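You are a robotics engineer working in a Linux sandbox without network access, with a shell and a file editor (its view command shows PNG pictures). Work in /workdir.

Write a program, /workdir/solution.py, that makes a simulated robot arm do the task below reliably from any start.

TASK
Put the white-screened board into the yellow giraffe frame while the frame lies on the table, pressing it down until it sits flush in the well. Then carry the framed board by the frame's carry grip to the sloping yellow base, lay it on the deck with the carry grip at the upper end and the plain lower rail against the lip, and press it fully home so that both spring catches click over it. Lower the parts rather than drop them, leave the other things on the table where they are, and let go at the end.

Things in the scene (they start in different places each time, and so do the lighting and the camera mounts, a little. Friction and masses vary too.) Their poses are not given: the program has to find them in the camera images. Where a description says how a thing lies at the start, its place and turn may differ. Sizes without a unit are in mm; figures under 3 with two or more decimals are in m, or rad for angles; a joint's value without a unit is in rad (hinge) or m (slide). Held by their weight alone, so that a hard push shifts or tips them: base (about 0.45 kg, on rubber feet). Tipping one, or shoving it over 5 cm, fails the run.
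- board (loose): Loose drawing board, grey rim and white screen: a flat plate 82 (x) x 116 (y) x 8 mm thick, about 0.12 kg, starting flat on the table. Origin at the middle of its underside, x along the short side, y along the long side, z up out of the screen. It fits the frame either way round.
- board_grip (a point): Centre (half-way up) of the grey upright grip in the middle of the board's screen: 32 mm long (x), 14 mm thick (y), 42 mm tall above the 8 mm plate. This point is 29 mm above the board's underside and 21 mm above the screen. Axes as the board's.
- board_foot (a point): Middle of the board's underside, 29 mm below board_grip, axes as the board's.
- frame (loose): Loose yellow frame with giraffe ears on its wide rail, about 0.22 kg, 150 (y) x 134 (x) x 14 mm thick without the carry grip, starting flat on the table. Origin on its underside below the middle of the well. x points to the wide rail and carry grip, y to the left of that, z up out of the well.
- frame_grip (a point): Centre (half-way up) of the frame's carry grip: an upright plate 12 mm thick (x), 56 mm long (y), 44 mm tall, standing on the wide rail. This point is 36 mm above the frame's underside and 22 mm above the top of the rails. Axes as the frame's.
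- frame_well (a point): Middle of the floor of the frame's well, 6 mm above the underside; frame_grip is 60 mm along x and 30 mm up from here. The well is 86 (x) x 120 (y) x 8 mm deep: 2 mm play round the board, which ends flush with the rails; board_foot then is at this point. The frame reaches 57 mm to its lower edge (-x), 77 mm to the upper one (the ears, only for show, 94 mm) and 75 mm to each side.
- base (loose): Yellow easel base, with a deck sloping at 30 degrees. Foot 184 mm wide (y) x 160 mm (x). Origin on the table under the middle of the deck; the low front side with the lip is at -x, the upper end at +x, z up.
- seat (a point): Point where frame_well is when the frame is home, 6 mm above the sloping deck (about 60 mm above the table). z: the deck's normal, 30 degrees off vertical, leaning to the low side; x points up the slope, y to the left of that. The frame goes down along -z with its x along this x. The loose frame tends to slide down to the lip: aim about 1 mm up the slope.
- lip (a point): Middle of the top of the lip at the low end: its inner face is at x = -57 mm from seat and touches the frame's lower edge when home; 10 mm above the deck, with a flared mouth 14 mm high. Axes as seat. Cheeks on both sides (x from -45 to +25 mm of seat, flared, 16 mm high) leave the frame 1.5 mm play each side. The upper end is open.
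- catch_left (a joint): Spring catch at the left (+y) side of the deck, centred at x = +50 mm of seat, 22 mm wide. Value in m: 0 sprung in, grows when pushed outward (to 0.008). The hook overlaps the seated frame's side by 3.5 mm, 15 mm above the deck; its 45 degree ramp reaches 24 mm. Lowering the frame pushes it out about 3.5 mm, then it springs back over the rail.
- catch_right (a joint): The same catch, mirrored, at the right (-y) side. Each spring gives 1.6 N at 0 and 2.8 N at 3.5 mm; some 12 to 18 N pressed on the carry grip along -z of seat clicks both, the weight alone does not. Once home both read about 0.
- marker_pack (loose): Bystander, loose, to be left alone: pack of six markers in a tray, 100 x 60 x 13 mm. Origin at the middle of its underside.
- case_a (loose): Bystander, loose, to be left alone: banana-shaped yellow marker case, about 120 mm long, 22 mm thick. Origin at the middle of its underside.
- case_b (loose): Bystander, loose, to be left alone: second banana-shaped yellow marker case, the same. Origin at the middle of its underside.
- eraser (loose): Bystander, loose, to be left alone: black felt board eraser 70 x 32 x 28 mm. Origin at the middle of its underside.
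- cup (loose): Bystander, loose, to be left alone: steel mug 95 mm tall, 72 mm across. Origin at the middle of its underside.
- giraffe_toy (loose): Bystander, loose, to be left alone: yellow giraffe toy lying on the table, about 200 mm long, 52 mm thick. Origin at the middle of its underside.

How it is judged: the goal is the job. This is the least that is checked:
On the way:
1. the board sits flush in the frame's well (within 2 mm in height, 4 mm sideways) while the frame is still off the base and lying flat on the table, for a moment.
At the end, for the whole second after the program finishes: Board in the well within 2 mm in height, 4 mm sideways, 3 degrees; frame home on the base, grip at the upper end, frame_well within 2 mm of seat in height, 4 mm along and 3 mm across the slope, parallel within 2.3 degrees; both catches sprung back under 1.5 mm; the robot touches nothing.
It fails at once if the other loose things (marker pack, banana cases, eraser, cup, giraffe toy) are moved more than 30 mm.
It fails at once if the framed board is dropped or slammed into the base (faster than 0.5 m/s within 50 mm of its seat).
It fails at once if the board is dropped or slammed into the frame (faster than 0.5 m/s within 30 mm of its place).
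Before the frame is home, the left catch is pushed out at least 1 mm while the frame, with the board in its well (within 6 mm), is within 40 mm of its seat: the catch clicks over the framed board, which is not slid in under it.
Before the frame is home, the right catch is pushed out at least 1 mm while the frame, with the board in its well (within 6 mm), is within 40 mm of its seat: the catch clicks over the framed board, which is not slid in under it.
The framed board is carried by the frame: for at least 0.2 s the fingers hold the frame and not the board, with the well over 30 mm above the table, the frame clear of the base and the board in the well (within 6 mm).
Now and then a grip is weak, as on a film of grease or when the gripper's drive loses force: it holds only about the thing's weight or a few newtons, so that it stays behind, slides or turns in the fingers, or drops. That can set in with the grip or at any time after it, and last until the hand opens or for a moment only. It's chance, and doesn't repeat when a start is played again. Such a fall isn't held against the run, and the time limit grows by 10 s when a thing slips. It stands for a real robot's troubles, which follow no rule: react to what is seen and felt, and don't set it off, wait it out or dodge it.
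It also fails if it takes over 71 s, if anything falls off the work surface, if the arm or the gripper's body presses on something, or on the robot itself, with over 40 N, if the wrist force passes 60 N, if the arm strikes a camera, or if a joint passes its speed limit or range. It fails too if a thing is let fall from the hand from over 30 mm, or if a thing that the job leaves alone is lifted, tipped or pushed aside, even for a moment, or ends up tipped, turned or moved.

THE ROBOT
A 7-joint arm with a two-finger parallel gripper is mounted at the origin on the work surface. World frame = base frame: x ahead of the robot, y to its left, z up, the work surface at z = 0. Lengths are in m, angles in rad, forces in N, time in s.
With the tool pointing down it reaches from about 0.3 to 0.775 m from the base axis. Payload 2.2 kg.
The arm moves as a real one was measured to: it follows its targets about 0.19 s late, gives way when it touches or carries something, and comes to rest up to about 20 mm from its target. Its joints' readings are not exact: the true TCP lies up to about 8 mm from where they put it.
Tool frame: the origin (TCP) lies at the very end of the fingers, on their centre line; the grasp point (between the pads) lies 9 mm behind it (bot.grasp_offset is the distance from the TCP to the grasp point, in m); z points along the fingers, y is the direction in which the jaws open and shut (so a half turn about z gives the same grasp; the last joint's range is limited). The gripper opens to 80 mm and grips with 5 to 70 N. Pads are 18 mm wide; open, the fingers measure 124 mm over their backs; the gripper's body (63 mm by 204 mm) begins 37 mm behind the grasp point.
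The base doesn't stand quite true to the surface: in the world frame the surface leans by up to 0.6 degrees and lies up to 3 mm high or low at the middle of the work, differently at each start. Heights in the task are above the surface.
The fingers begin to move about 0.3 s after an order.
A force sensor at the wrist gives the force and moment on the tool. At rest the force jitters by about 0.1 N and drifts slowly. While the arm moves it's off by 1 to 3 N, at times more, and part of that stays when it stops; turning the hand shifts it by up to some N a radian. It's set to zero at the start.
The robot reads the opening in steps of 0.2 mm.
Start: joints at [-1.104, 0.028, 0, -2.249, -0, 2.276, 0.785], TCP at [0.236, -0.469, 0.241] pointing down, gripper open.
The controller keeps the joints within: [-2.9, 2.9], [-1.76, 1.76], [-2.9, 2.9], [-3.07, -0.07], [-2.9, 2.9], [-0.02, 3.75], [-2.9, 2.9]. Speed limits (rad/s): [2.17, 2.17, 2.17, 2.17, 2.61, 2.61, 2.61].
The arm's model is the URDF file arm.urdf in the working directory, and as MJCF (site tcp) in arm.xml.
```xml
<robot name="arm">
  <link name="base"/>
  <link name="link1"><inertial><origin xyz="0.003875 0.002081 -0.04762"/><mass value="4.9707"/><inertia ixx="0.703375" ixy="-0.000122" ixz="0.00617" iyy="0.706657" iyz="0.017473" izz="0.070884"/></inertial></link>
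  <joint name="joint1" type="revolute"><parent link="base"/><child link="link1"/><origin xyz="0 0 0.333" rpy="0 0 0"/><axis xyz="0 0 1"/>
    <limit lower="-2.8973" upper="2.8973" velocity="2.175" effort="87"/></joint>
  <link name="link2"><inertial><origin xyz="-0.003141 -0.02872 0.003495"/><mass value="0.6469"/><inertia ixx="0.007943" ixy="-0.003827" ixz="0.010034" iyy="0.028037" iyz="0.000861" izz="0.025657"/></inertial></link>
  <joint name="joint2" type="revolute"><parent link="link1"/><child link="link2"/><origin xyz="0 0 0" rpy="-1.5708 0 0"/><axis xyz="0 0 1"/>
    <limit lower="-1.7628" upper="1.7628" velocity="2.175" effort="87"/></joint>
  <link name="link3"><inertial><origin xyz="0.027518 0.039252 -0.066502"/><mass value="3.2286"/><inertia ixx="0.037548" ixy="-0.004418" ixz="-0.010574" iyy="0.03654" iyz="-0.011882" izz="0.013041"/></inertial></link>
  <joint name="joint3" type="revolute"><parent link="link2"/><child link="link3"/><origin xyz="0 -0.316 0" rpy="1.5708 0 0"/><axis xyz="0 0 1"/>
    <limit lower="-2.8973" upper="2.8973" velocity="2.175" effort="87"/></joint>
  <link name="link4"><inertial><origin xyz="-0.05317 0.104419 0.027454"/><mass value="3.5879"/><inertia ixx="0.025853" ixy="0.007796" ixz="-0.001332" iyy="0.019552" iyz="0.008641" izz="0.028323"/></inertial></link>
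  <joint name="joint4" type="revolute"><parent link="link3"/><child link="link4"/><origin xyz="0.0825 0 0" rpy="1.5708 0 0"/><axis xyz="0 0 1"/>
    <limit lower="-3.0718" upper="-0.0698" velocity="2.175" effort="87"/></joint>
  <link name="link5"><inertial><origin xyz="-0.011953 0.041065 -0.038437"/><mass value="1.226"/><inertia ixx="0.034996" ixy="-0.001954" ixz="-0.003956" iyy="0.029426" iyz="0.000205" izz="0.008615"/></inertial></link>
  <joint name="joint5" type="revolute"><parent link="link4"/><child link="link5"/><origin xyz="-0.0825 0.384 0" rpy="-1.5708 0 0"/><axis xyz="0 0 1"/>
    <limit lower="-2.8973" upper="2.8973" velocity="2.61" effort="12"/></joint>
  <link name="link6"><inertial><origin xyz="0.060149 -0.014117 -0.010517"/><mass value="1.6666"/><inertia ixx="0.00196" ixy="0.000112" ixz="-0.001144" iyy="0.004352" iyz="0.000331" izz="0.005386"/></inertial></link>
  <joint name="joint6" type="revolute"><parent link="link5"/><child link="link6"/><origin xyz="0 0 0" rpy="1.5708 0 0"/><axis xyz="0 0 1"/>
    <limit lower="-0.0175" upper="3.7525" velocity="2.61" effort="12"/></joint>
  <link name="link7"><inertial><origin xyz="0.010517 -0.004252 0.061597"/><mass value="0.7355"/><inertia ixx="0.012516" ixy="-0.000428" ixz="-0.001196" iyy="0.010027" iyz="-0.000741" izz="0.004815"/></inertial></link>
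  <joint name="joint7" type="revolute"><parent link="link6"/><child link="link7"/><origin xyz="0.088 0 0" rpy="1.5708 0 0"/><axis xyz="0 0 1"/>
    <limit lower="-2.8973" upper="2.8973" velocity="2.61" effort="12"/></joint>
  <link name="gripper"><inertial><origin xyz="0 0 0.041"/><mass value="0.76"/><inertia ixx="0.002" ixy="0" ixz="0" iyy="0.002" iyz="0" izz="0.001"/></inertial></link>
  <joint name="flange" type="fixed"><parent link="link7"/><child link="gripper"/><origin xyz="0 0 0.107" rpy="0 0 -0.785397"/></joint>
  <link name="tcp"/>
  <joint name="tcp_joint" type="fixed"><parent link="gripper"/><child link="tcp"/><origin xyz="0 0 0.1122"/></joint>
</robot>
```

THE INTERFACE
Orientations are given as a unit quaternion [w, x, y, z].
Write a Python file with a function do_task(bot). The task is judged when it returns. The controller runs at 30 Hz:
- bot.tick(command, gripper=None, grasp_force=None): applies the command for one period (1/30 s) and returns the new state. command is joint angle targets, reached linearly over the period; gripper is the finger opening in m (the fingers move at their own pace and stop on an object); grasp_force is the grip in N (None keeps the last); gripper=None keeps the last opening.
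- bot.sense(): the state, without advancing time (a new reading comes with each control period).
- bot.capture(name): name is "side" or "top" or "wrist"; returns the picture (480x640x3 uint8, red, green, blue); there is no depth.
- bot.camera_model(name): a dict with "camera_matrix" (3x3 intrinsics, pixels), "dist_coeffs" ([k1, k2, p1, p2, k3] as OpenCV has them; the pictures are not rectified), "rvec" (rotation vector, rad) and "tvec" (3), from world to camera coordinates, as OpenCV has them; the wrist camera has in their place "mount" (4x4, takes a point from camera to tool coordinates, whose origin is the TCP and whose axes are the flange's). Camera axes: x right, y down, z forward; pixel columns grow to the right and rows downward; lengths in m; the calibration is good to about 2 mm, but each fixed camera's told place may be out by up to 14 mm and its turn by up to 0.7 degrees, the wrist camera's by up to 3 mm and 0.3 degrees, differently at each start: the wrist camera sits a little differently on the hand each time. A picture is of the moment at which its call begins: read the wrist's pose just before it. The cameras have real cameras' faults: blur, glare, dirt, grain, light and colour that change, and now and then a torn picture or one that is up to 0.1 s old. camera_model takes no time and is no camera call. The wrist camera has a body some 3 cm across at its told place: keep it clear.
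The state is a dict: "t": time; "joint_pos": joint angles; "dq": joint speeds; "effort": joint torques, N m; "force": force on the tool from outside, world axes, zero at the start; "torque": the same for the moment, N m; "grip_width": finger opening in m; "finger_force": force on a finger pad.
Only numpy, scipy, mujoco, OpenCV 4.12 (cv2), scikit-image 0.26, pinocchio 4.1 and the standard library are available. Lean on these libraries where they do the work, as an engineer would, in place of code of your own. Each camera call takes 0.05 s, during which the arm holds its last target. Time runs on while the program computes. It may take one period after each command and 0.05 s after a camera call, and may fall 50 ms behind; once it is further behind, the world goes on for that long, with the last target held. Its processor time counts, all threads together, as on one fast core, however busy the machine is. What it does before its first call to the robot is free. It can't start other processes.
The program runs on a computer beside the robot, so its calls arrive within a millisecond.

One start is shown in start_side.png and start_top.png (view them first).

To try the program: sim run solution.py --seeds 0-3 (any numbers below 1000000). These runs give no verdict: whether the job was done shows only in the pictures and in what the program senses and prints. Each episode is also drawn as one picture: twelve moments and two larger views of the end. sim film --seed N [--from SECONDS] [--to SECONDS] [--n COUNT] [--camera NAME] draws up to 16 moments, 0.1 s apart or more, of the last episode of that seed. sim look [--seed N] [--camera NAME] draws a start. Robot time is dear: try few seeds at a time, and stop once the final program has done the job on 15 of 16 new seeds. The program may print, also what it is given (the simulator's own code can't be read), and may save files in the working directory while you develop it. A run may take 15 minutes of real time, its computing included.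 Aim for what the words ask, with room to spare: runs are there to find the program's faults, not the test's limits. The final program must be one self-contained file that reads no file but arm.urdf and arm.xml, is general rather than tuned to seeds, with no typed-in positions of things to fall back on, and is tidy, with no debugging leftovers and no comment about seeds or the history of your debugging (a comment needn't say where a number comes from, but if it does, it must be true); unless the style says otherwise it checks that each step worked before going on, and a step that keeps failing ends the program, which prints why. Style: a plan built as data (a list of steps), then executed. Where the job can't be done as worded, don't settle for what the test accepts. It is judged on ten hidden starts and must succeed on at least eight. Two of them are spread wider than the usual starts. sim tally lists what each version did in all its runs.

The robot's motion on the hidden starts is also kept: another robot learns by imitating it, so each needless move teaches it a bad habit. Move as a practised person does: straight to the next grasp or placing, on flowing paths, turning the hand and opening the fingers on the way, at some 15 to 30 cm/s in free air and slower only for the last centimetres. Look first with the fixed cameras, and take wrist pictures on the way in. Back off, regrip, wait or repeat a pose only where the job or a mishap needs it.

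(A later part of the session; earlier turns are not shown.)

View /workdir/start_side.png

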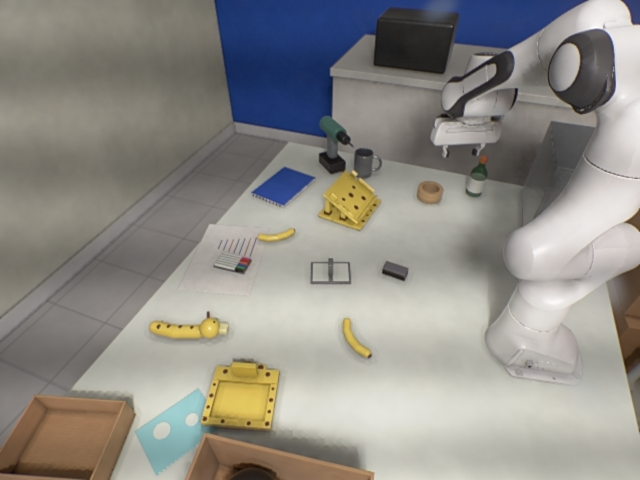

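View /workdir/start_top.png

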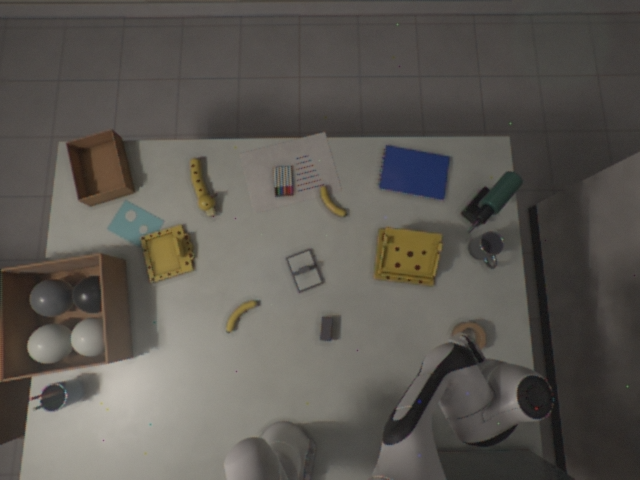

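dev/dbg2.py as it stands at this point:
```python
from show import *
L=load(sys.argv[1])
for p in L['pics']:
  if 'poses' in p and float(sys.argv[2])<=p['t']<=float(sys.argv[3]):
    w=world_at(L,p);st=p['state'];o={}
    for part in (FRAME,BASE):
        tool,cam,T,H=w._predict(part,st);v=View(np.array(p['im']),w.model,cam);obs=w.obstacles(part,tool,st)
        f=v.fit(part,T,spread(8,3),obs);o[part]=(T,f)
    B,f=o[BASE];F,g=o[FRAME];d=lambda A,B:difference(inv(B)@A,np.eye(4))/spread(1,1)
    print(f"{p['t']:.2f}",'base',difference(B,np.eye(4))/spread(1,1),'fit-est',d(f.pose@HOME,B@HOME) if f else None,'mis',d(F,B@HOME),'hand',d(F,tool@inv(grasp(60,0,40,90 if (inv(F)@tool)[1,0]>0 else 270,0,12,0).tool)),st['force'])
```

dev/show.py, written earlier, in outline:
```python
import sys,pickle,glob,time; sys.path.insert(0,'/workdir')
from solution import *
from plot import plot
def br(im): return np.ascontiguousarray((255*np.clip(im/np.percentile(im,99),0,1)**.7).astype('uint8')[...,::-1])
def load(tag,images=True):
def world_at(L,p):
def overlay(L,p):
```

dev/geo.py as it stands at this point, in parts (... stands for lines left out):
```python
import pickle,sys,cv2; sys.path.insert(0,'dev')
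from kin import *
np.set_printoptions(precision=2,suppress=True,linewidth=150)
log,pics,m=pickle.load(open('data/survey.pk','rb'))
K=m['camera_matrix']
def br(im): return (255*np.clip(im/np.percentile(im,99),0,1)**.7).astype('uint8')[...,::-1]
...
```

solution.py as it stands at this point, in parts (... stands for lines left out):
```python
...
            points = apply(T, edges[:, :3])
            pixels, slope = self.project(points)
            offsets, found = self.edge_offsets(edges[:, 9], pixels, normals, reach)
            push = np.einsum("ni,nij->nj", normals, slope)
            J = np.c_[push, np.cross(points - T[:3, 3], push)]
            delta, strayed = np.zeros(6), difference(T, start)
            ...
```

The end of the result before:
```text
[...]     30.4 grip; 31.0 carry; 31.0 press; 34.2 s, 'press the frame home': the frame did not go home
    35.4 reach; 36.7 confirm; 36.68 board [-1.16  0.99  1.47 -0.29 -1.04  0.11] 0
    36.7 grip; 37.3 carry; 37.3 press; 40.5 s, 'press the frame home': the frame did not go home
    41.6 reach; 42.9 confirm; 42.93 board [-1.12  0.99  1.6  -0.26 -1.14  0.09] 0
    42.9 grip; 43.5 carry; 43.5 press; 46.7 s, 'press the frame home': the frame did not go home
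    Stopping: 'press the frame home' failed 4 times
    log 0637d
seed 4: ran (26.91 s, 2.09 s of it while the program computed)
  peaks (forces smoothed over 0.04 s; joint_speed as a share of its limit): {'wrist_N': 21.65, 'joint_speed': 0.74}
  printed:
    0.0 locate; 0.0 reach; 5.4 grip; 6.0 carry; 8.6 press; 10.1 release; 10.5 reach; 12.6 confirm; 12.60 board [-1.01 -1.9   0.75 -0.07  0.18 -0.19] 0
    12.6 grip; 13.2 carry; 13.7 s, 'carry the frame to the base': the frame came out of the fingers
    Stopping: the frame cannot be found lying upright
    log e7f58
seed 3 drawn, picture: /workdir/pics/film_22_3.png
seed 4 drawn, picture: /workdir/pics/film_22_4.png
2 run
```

```bash
cd /workdir; python dev/show.py e7f58 12.9 17.5 12; cp m.png m3.png; python dev/show.py 0637d 16 22 9 z; python dev/dbg2.py 0637d 15.5 21
```

View /workdir/m3.png

View /workdir/m2.png

View /workdir/m.png

```text
cpu [11.78 22.45 31.4 ] off [  4.2    3.47  -0.18  -0.17   3.74 -10.1   -5.23] [-0.08 -0.47 -1.41  3.55 -0.5  -1.4 ]
cpu [11.67 16.   23.99] off [ -6.13   0.83  -0.84  -5.27   5.75 -18.18 -19.86] [-0.98 -1.75 -1.61 -5.36  6.66 -2.02]
15.53 base [476.02 239.11  -5.14  -0.13  -0.51   0.04] fit-est [ 0.  0.  0.  0. -0. -0.] mis [  39.6  -139.78   67.22   -3.22    3.47  -36.7 ] hand [-0.76 -1.24 -1.21  0.96  0.58  0.18] [ 0.96 -0.04 -4.72]
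15.78 base [476.02 239.11  -5.15  -0.13  -0.51   0.04] fit-est [ 0.72  1.85 -3.24 -4.94 -2.43 -2.35] mis [  27.63 -124.68   72.37   -0.34    1.88  -16.05] hand [-0.82 -1.17 -1.16  1.01  0.55  0.15] [ 0.35 -0.51 -5.11]
16.02 base [474.06 239.87  -0.56   0.03  -1.01   2.03] fit-est [ 0.58 -0.32  1.59 -0.49 -0.83  0.15] mis [  14.38 -112.11   69.33   -0.4     2.02   -6.7 ] hand [-1.35 -1.31 -1.53  1.07  0.74  0.12] [-0.67 -2.35 -4.93]
16.27 base [474.5  237.53   0.79   0.18  -1.09   1.08] fit-est [ 0.24  0.01  0.57 -0.14 -0.59 -0.15] mis [  9.84 -78.55  59.96   0.06   1.59  -1.31] hand [-1.52 -1.24 -1.55  1.08  0.78  0.09] [ 0.73 -1.03 -4.01]
16.52 base [474.94 237.73   0.79   0.17  -1.12   1.11] fit-est [ 0.22 -0.12 -1.1   1.36 -0.35 -0.03] mis [  5.73 -44.49  48.8    0.35   0.59   0.25] hand [-1.52 -1.21 -1.55  1.09  0.78  0.08] [-0.95 -1.44 -4.61]
16.77 base [474.9  237.5    0.87   0.17  -1.11   0.99] fit-est [ 0.17  0.45  0.45 -0.52  0.12 -0.01] mis [  2.8  -15.81  37.6    0.05   0.03  -0.1 ] hand [-1.54 -1.21 -1.54  1.06  0.79  0.07] [ 0.43 -0.34 -5.13]
17.02 base [474.49 239.16   0.03   0.08  -1.14   0.75] fit-est [ 0.13  0.64 -0.88 -0.44  0.12 -0.06] mis [ 1.83 -2.98 33.8   0.23 -0.1  -0.08] hand [-1.52 -1.29 -1.51  1.06  0.78  0.06] [-0.    0.11 -4.36]
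17.27 base [474.71 239.08   0.46   0.    -1.15   0.65] fit-est [ 0.14 -0.22 -0.36 -0.45  0.19  0.02] mis [ 1.85 -1.44 32.94  0.39 -0.16 -0.03] hand [-1.57 -1.27 -1.54  1.09  0.76  0.07] [ 0.08 -1.03 -4.79]
17.52 base [474.64 239.12   0.55  -0.03  -1.15   0.62] fit-est [-0.75 -0.   -0.72 -0.31  0.1  -0.01] mis [ 1.45  0.15 26.4   0.16  0.01  0.04] hand [-1.56 -1.28 -1.55  1.08  0.77  0.08] [-0.81 -0.37 -4.77]
17.77 base [474.57 239.21   0.56  -0.06  -1.15   0.59] fit-est [-0.69  0.18 -0.75 -0.25  0.13  0.02] mis [ 1.56  0.13 15.16  0.06  0.08  0.19] hand [-1.58 -1.24 -1.38  1.11  0.8   0.11] [-1.26 -1.43 -1.75]
18.02 base [475.66 239.65   0.36  -0.09  -1.25   0.6 ] fit-est [ 0.03  0.48 -1.24 -0.21  0.14  0.04] mis [ 2.68  1.98 10.01  0.74 -0.28 -0.04] hand [-1.55 -1.29 -1.23  1.14  0.83  0.16] [-1.72 -2.12 -1.  ]
18.27 base [475.86 239.69   0.25  -0.12  -1.3    0.55] fit-est [ 0.45  1.14 -1.25 -0.29  0.22 -0.35] mis [ 1.08 -0.76  2.45  0.34  0.12 -0.3 ] hand [-1.48 -1.28 -1.35  1.03  0.78  0.05] [-0.08  0.98 -3.  ]
18.52 base [475.95 239.67  -0.4   -0.1   -1.4    0.62] fit-est [ 0.23  0.21 -1.   -0.14  0.19 -0.09] mis [-0.7  -1.97 -3.3  -0.12  0.57  0.03] hand [-1.67 -0.96 -0.54  1.39  1.24 -0.04] [-1.07 -0.86  3.04]
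18.77 base [475.89 239.66  -0.61  -0.1   -1.43   0.62] fit-est [ 0.03  0.05 -0.63 -0.14  0.12 -0.03] mis [-1.09 -1.99 -2.8  -0.02  0.8  -0.06] hand [-1.76 -0.81 -0.28  1.49  1.41 -0.13] [ 0.42 -0.72  5.46]
19.02 base [475.87 239.68  -0.7   -0.11  -1.44   0.62] fit-est [ 0.13  0.09 -0.41 -0.16  0.11  0.01] mis [-1.33 -2.16 -2.73  0.04  0.94 -0.24] hand [-1.8  -0.56 -0.13  1.59  1.49 -0.3 ] [0.89 0.42 7.13]
19.27 base [475.86 239.68  -0.78  -0.11  -1.45   0.62] fit-est [ 0.11  0.09 -0.49 -0.16  0.22 -0.  ] mis [-1.41 -2.11 -2.64  0.11  0.98 -0.29] hand [-1.82 -0.46 -0.1   1.65  1.53 -0.37] [0.78 0.75 7.15]
19.52 base [475.85 239.67  -0.82  -0.12  -1.46   0.61] fit-est [ 0.08  0.09 -0.42 -0.09  0.19 -0.04] mis [-1.4  -2.12 -2.59  0.16  0.99 -0.3 ] hand [-1.82 -0.43 -0.11  1.69  1.53 -0.37] [0.85 0.49 7.13]
19.77 base [475.85 239.68  -0.85  -0.12  -1.46   0.6 ] fit-est [ 0.07  0.11 -0.37 -0.08  0.19 -0.04] mis [-1.41 -2.09 -2.55  0.18  0.99 -0.3 ] hand [-1.82 -0.41 -0.12  1.69  1.54 -0.38] [0.85 0.45 7.23]
20.02 base [475.84 239.68  -0.87  -0.13  -1.47   0.6 ] fit-est [ 0.15  0.16 -0.55 -0.06  0.37 -0.06] mis [-1.41 -2.08 -2.54  0.22  0.99 -0.29] hand [-1.81 -0.41 -0.13  1.72  1.53 -0.37] [0.88 0.63 7.26]
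20.48 base [476.93 239.17  -1.12  -0.15  -1.52   0.5 ] fit-est [ 0.33  0.14 -0.25 -0.07  0.07 -0.01] mis [-1.27 -2.   -3.89  0.49  2.03 -0.3 ] hand [-2.63 -0.19  0.98  2.15  2.63 -0.18] [-4.51 -1.03  5.38]
20.73 base [477.03 239.15  -1.1   -0.15  -1.52   0.49] fit-est [ 0.53  0.33 -0.97 -0.    0.71 -0.14] mis [-1.38 -1.97 -3.9   0.55  2.1  -0.33] hand [-2.45 -1.34 -0.23  2.04  2.69 -0.21] [-0.49 -0.22 -0.82]
20.98 base [477.03 239.09  -1.08  -0.15  -1.51   0.47] fit-est [ 0.94 -0.01 -1.28  0.11  1.    0.08] mis [-1.43 -1.93 -4.05  0.77  2.12 -0.35] hand [ -1.58  -1.6  -18.6    2.11   2.65  -0.42] [ 0.35  0.35 -1.23]
```

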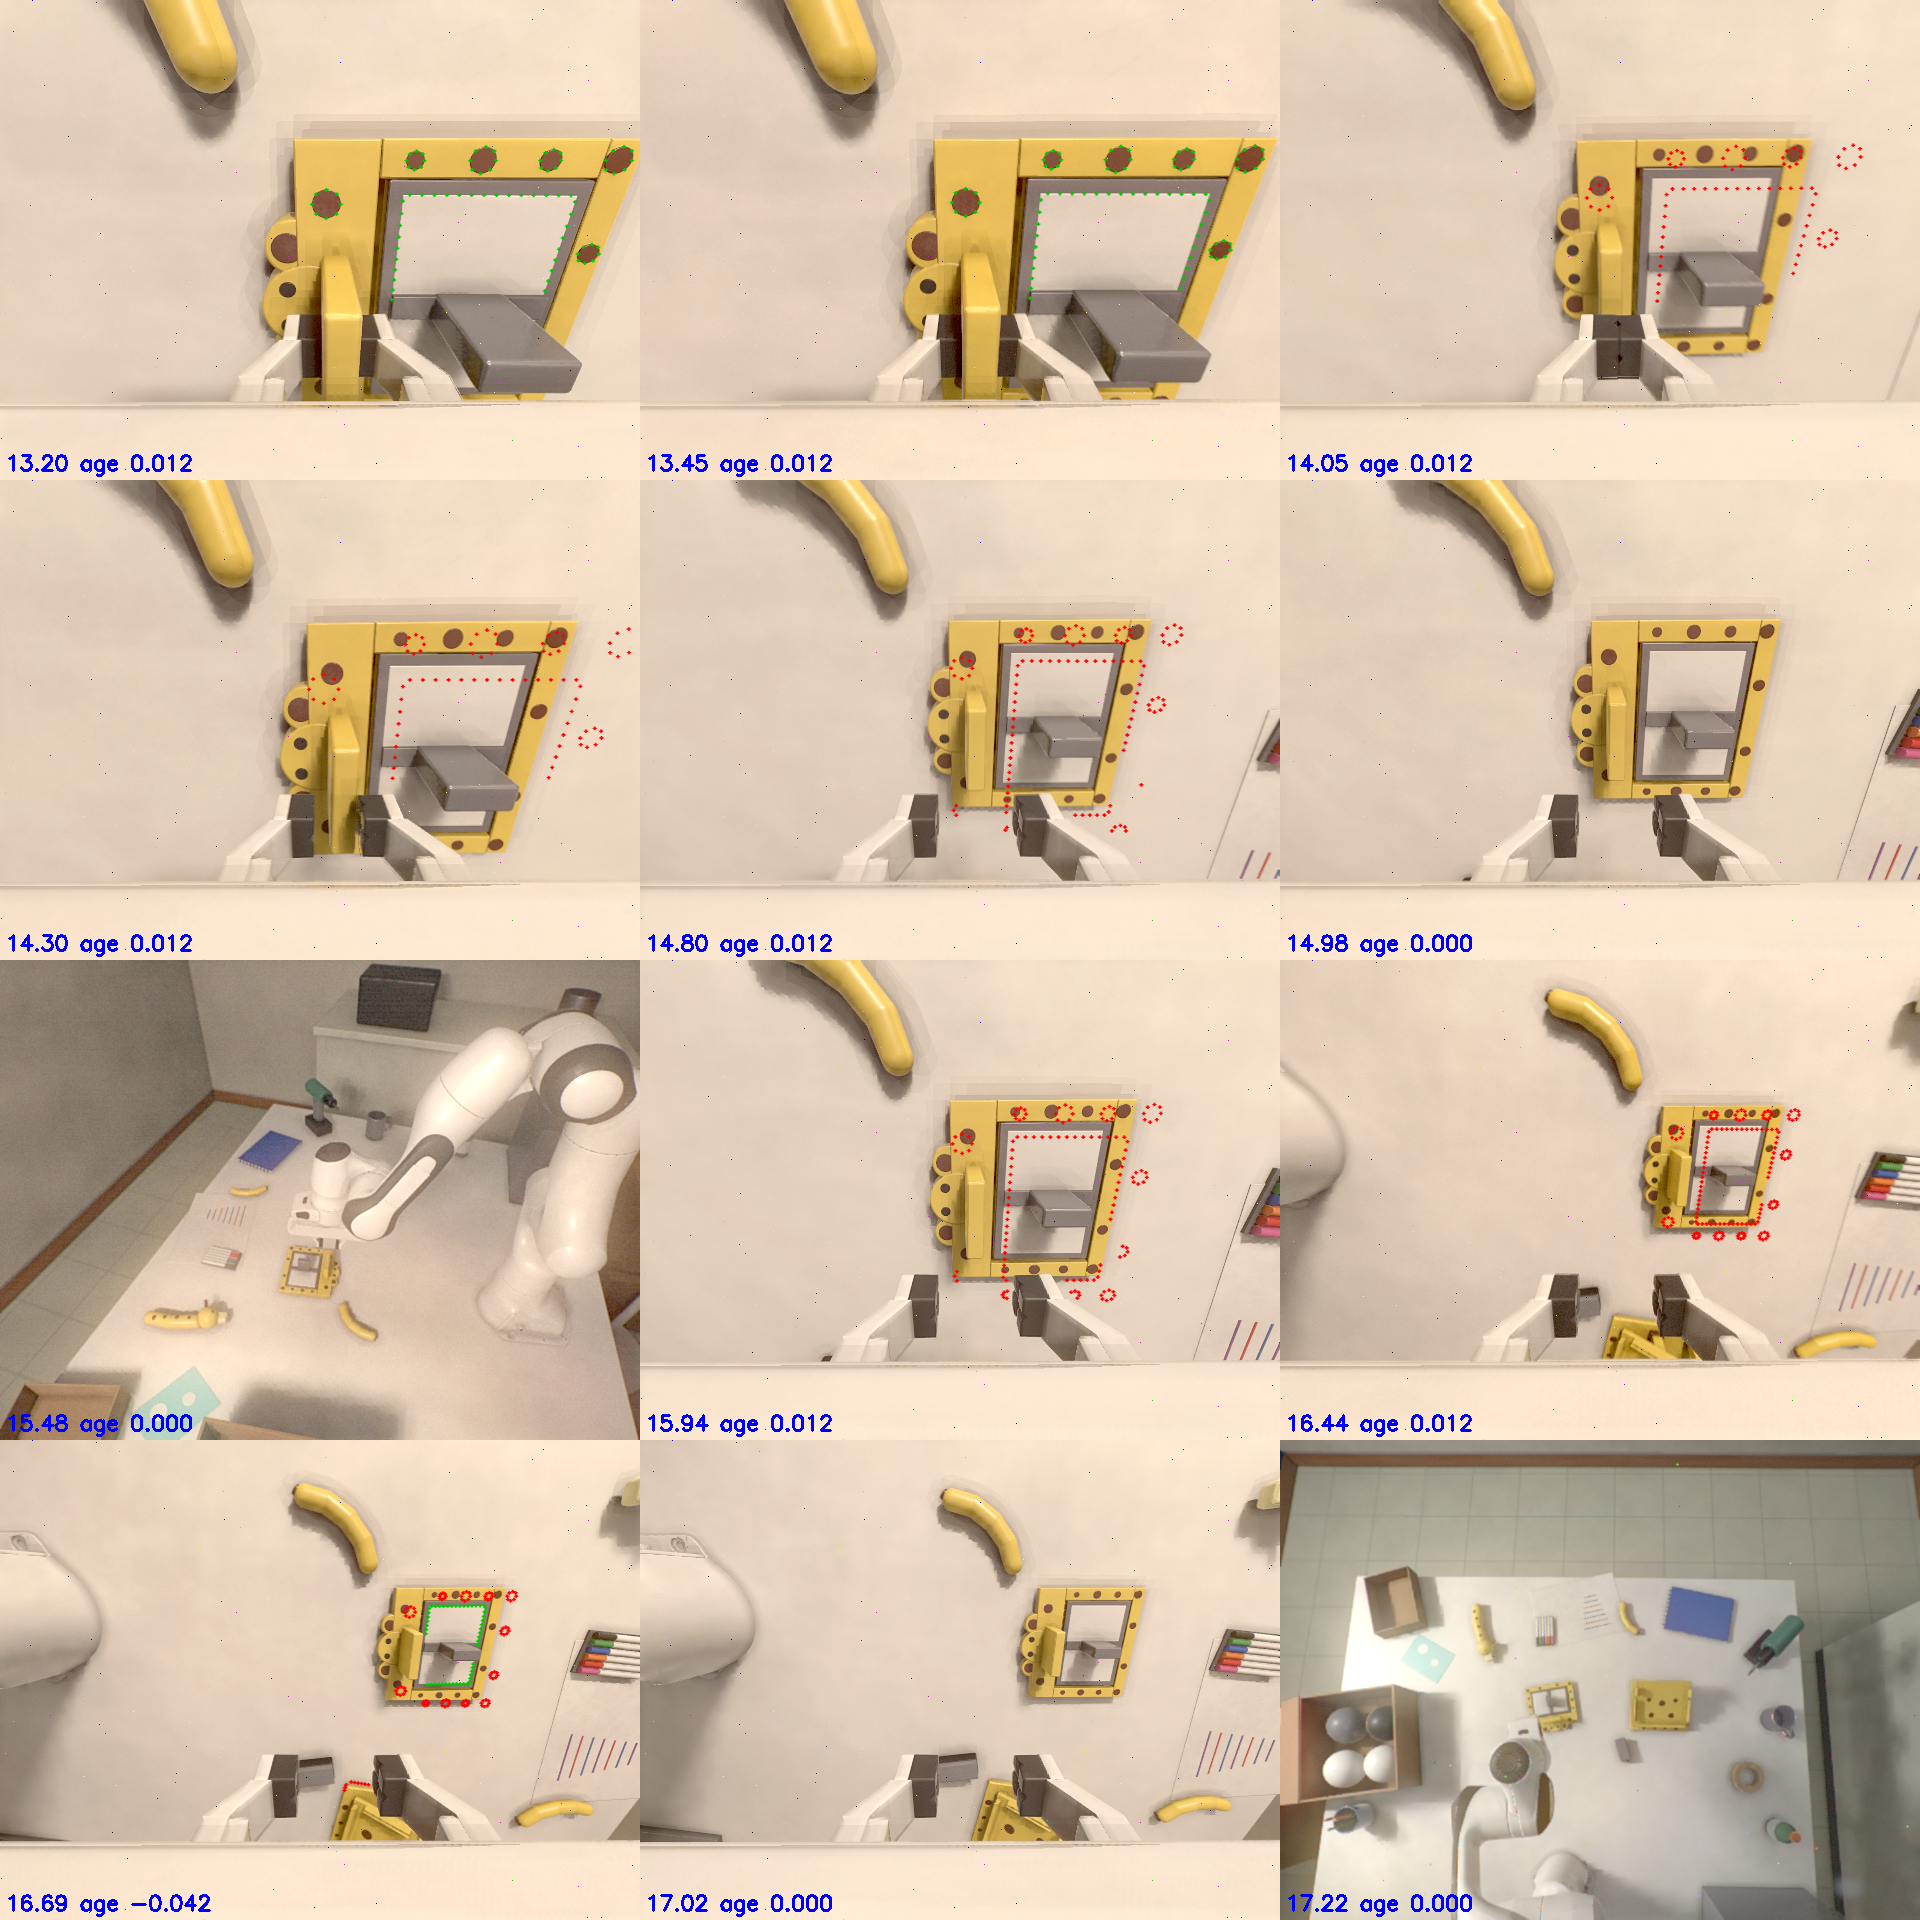

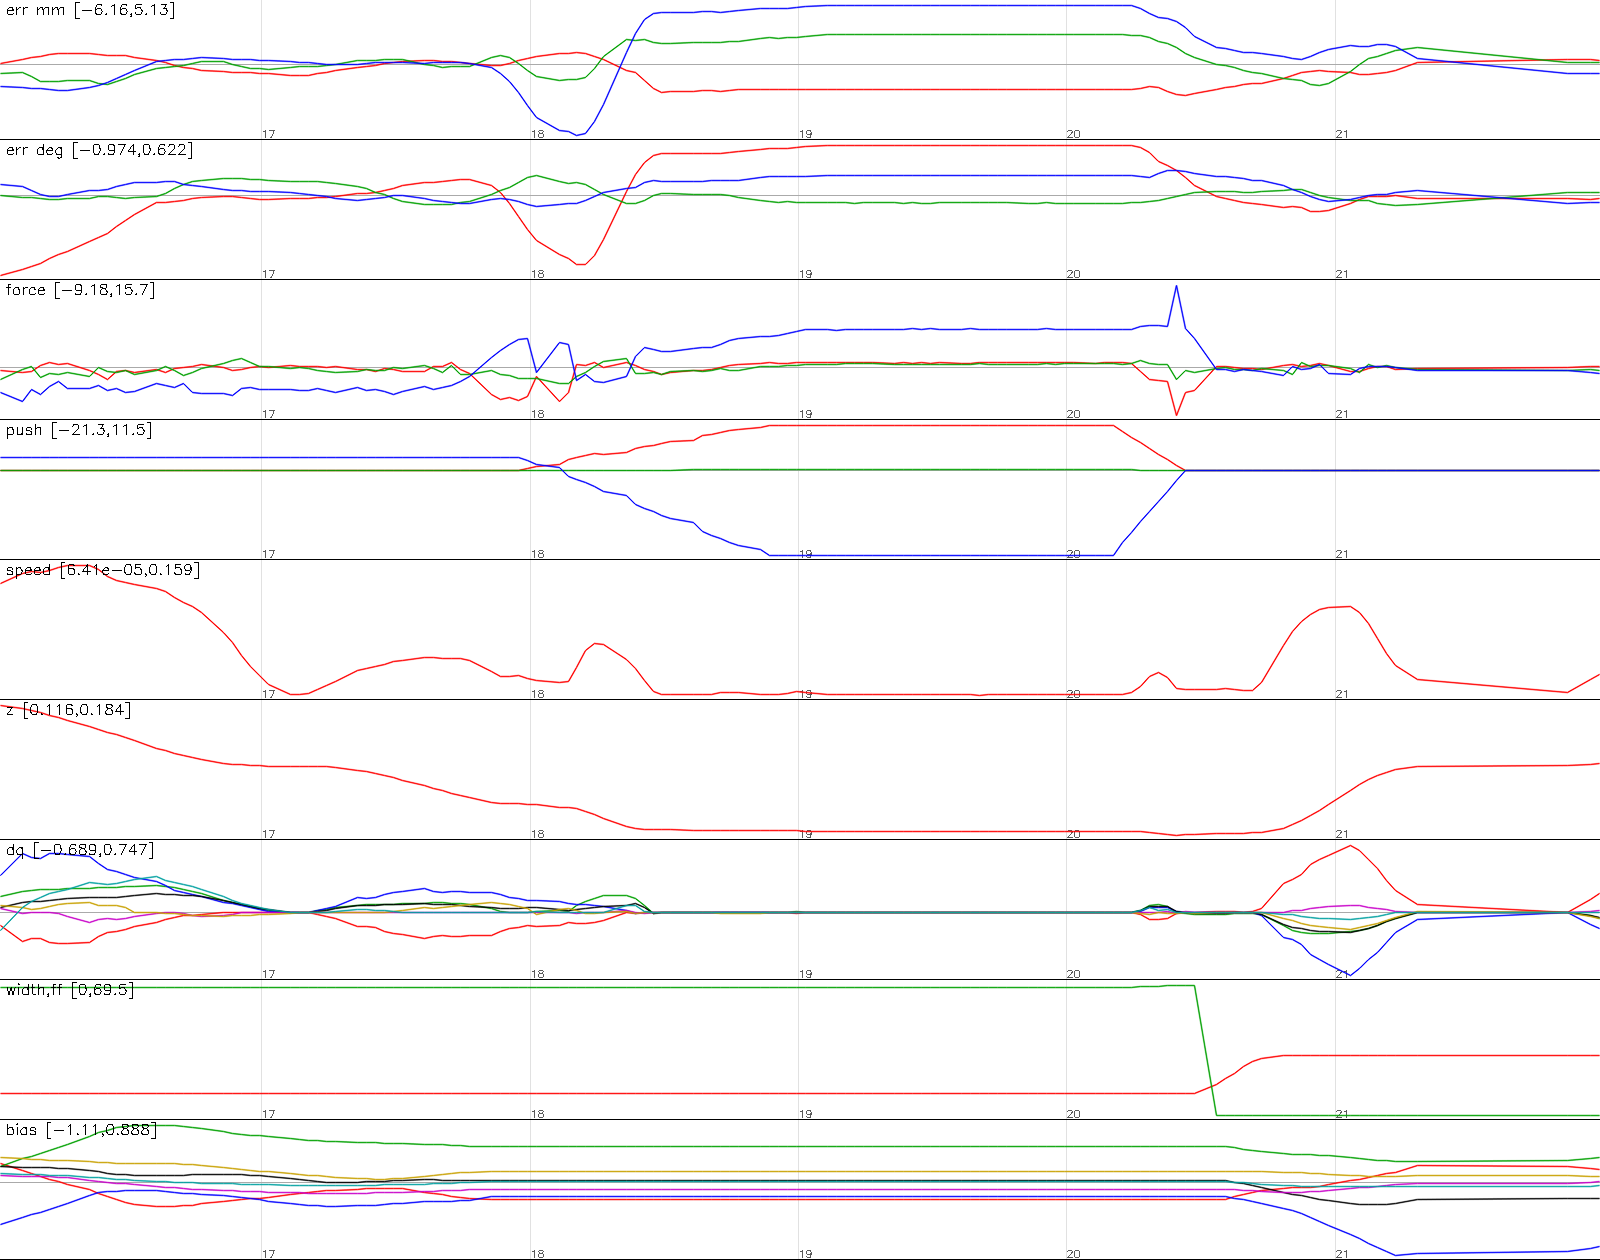

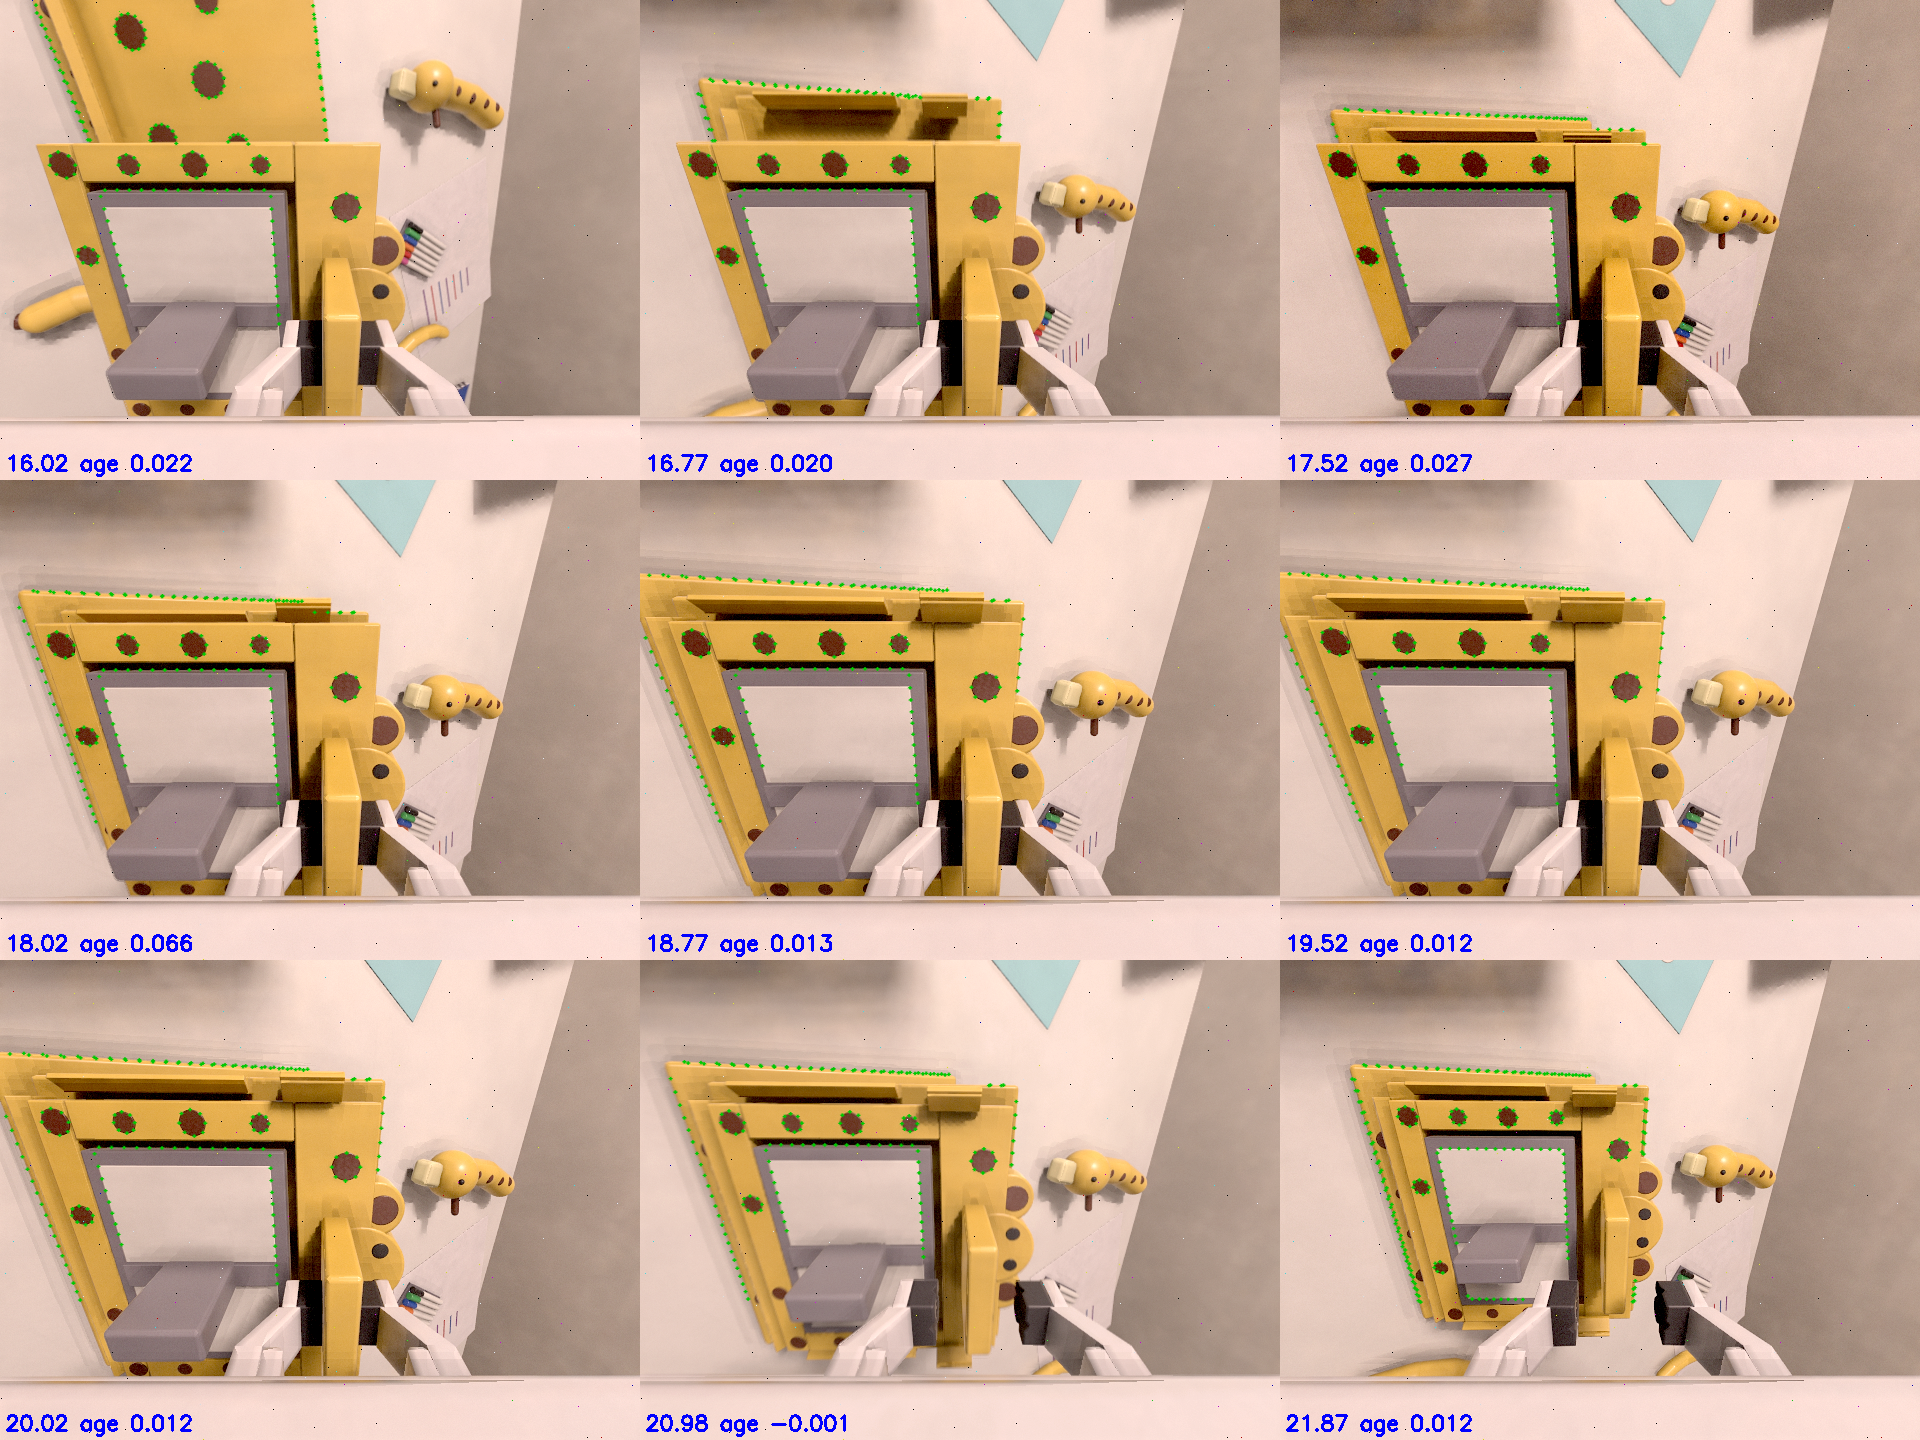

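```bash
cd /workdir; python dev/show.py 0637d 48 58 6; cat > dev/calib.py <<'E'
from show import *
import solution as S
P0=dict(deck_x=80,deck_y=82,deck_top=-6,deck_bot=-12,foot_x0=-69,foot_x1=90,foot_y=92,foot_top=7,foot_bot=1,dspot_z=0,dspot_x=0,slope=30,scr_x=35,scr_y=52,scr_z=8,fs_y=67.5,fs_x0=-50,fs_x1=-48,fs_x2=65,fs_y2=50,fs_y0=28,fs_r=0,fs_z=14,dspot_r=0)
SIG=dict(slope=.01,fs_z=.01,fs_y=.01,deck_top=.5)
keys=list(P0)
def le(a,b,r,c,w,n):
    p=a+np.outer((np.arange(n)+.5)/n,b-a); return np.c_[p,np.tile(np.r_[unit(b-a),unit(r),c,w],(n,1))]
S.line_edges=lambda a,b,r,c,w,pitch: le(a,b,r,c,w,24)
def build(p):
    deck=box((-63,p['deck_x']),(-p['deck_y'],p['deck_y']),(p['deck_bot'],p['deck_top']),SEAT); foot=box((p['foot_x0'],p['foot_x1']),(-p['foot_y'],p['foot_y']),(p['foot_bot'],p['foot_top']))
    y=p['fs_y'];r=p['fs_r'];d=p['dspot_r']
    E={'base':np.vstack([spot_edges([(20,40,7+d),(10,0,10+d),(-30,30,9+d)],HOME@pose((p['dspot_x']*MM,0,p['dspot_z']*MM)),14),outline_edges(deck,.25),outline_edges(foot,.15)]),
     'board':rim_edges(p['scr_x'],p['scr_y'],p['scr_z'],1,1)}
    sp=[(p['fs_x2'],p['fs_y2'],6+r),(30.2,y,3.5+r),(4,y,5+r),(-22,y,4+r),(p['fs_x1'],y,5+r),(p['fs_x0'],p['fs_y0'],4.5+r)]
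    E['frame']=np.vstack([(lambda e,x,yy:e)(spot_edges([(x,0,rr)],pose((0,sg*yy*MM,p['fs_z']*MM)),8),x,yy) for x,yy,rr in sp for sg in(1,-1)])
    return E
E0=build(P0); dE={n:np.stack([(build({**P0,k:P0[k]+.01})[n]-E0[n])[:,:3]/.01 for k in keys],-1) for n in E0}
SH={n:Shape(n,N[n].boxes,np.c_[E0[n],np.arange(len(E0[n]))]) for n in E0}
def rows(v,n,T,obs,ref):
    f=v.fit(SH[n],T,spread(6,3),obs,reaches=(14,6,3) if n=='board' else (8,4,3))
    if not f or f.quality<.75: return None
    e,nr=v.visible_edges(SH[n],f.pose,obs);X=apply(f.pose,e[:,:3]);px,sl=v.project(X);off,ok=v.edge_offsets(e[:,9],px,nr,3)
    ref=f.pose if ref is None else ref(f.pose)
    X=apply(ref,e[:,:3]);p2,sl=v.project(X);r=off+((px-p2)*nr).sum(1);pu=np.einsum('ni,nij->nj',nr,sl)
    return dict(r=r[ok],pu=pu[ok],X=X[ok],Js=np.einsum('ni,nik->nk',pu@ref[:3,:3],dE[n][e[:,11].astype(int)])[ok],w=np.sqrt(e[ok,10]),T=ref)
G=[]
def J6(d,c): return np.c_[d['pu'],np.cross(d['X']-c,d['pu'])]
def Jp(d,T): R=T[:3,:3];J=J6(d,T[:3,3]);return np.c_[J[:,:3]@R,J[:,3:]@R]
for tag,seat,inwell in (('0637d',47.5,12),('08a7a',20,8.9),('f0751',20.8,10.3),('e7f58',99,10.6)):
  L=load(tag)
  for p in L['pics']:
    if 'poses' not in p or np.abs(p['state']['dq']).max()>(.7 if 20<p['t']<22 else .25): continue
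    if tag=='e7f58' and p['t']>13.3: continue
    w=world_at(L,p);st=p['state'];g={}
    def go(n,ref=None):
        tool,cam,T,H=w._predict(N[n],st);v=View(np.array(p['im']),w.model,cam)
        return rows(v,n,T,w.obstacles(N[n],tool,st),ref) if np.linalg.norm(T[:3,3]-v.eye)<.45 else None
    f=go('frame')
    if f:
        F=f['T'];g['frame']=f
        if p['t']>inwell and not(tag=='0637d' and 15<p['t']<28):
            def ref(T):
                A=inv(F)@T;return F@pose((A[0,3],A[1,3],.006),(0,0,yaw_of(A)))
            b=go('board',ref)
            if b: g['board']=b
        if p['t']>seat:
            b=go('base',lambda T:F@inv(HOME))
            if b: g['base']=b
        G.append((tag,g))
    if p['t']<16.9 and FRAME not in w.held or 15<p['t']<16.9:
        b=go('base')
        if b and (np.abs(b['Js'][:,keys.index('dspot_x')])>0).sum()>40: G.append((tag,{'solo':b}))
log,pics,m=pickle.load(open('data/survey.pk','rb'))
for i,n,s,H,T,I,pl in pickle.load(open('data/S.pk','rb')):
    if n=='base':
        b=rows(View(pics[i][2],m,H@m['mount']),n,T,[x.moved(H) for x in hand_boxes(s['grip_width'])],None)
        if b: G.append(('s',{'solo':b}))
print(len(G),{k:sum(k in g for t,g in G) for k in('frame','board','base','solo')})
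tags=['0637d','08a7a','f0751'];nk=len(keys);ng=nk+6;th=np.zeros(ng);loc=[None]*len(G)
for it in range(8):
    A=np.diag([1/SIG.get(k,2.)**2 for k in keys]+[1/1.5**2,1/.5**2]*3);b=np.zeros(ng);keep=[];RS={}
    for gi,(tag,g) in enumerate(G):
        c=next(iter(g.values()))['T'][:3,3];Jl=[];Jg=[];r=[];w=[];nm=[]
        for n,d in g.items():
            l=np.zeros((len(d['r']),9));l[:,:6]=J6(d,c);gg=np.c_[d['Js'],np.zeros((len(l),6))]
            if n=='board': l[:,6:]=Jp(d,d['T'])[:,[0,1,5]]
            if n=='base': k=nk+2*tags.index(tag);gg[:,k:k+2]=Jp(d,d['T']@HOME)[:,[1,5]]*[MM,DEG]
            Jl.append(l);Jg.append(gg);r.append(d['r']);w.append(d['w']*(2 if n=='solo' else 1));nm+=[n]*len(l)
        Jl,Jg,r,w=map(np.concatenate,(Jl,Jg,r,w))
        if loc[gi] is not None:
            res=r-Jl@loc[gi]-Jg@th;w=w/np.sqrt(1+(res/.5)**2)
            for n,x in zip(nm,res): RS.setdefault(n,[]).append(x)
        Jl,Jg,r=Jl*w[:,None],Jg*w[:,None],r*w;Hi=np.linalg.inv(Jl.T@Jl+np.eye(9));A+=Jg.T@Jg-Jg.T@Jl@Hi@Jl.T@Jg;b+=Jg.T@r-Jg.T@Jl@Hi@Jl.T@r;keep.append((Hi,Jl,Jg,r))
    th=np.linalg.solve(A,b);loc=[Hi@Jl.T@(r-Jg@th) for Hi,Jl,Jg,r in keep]
for k,x,s in zip(keys,th,np.sqrt(np.diag(np.linalg.inv(A)))): print(f'{k} {P0[k]+x:.2f} ({x:+.2f}) +-{s:.2f}')
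print(th[nk:],{n:np.median(np.abs(x)).round(2) for n,x in RS.items()})
E
OMP_NUM_THREADS=1 python dev/calib.py
```

View /workdir/m.png

```text
cpu [11.67 16.   23.99] off [ -6.13   0.83  -0.84  -5.27   5.75 -18.18 -19.86] [-0.98 -1.75 -1.61 -5.36  6.66 -2.02]
202 {'frame': 191, 'board': 120, 'base': 19, 'solo': 11}
deck_x 82.57 (+2.57) +-0.18
deck_y 82.84 (+0.84) +-0.15
deck_top -6.88 (-0.88) +-0.32
deck_bot -8.31 (+3.69) +-0.65
foot_x0 -69.08 (-0.08) +-0.15
foot_x1 91.73 (+1.73) +-0.21
foot_y 92.39 (+0.39) +-0.15
foot_top 6.94 (-0.06) +-0.49
foot_bot 5.04 (+4.04) +-0.57
dspot_z 0.98 (+0.98) +-0.28
dspot_x 0.68 (+0.68) +-0.18
slope 30.00 (+0.00) +-0.01
scr_x 35.14 (+0.14) +-0.06
scr_y 52.31 (+0.31) +-0.08
scr_z 7.96 (-0.04) +-0.20
fs_y 67.49 (-0.01) +-0.01
fs_x0 -50.16 (-0.16) +-0.03
fs_x1 -48.13 (-0.13) +-0.03
fs_x2 64.67 (-0.33) +-0.04
fs_y2 50.24 (+0.24) +-0.03
fs_y0 28.21 (+0.21) +-0.02
fs_r 0.02 (+0.02) +-0.01
fs_z 14.00 (+0.00) +-0.01
dspot_r -0.09 (-0.09) +-0.02
[ 0.83 -0.04  1.09  0.04 -1.09  0.07] {'frame': np.float64(0.14), 'board': np.float64(0.07), 'base': np.float64(0.18), 'solo': np.float64(0.13)}
```

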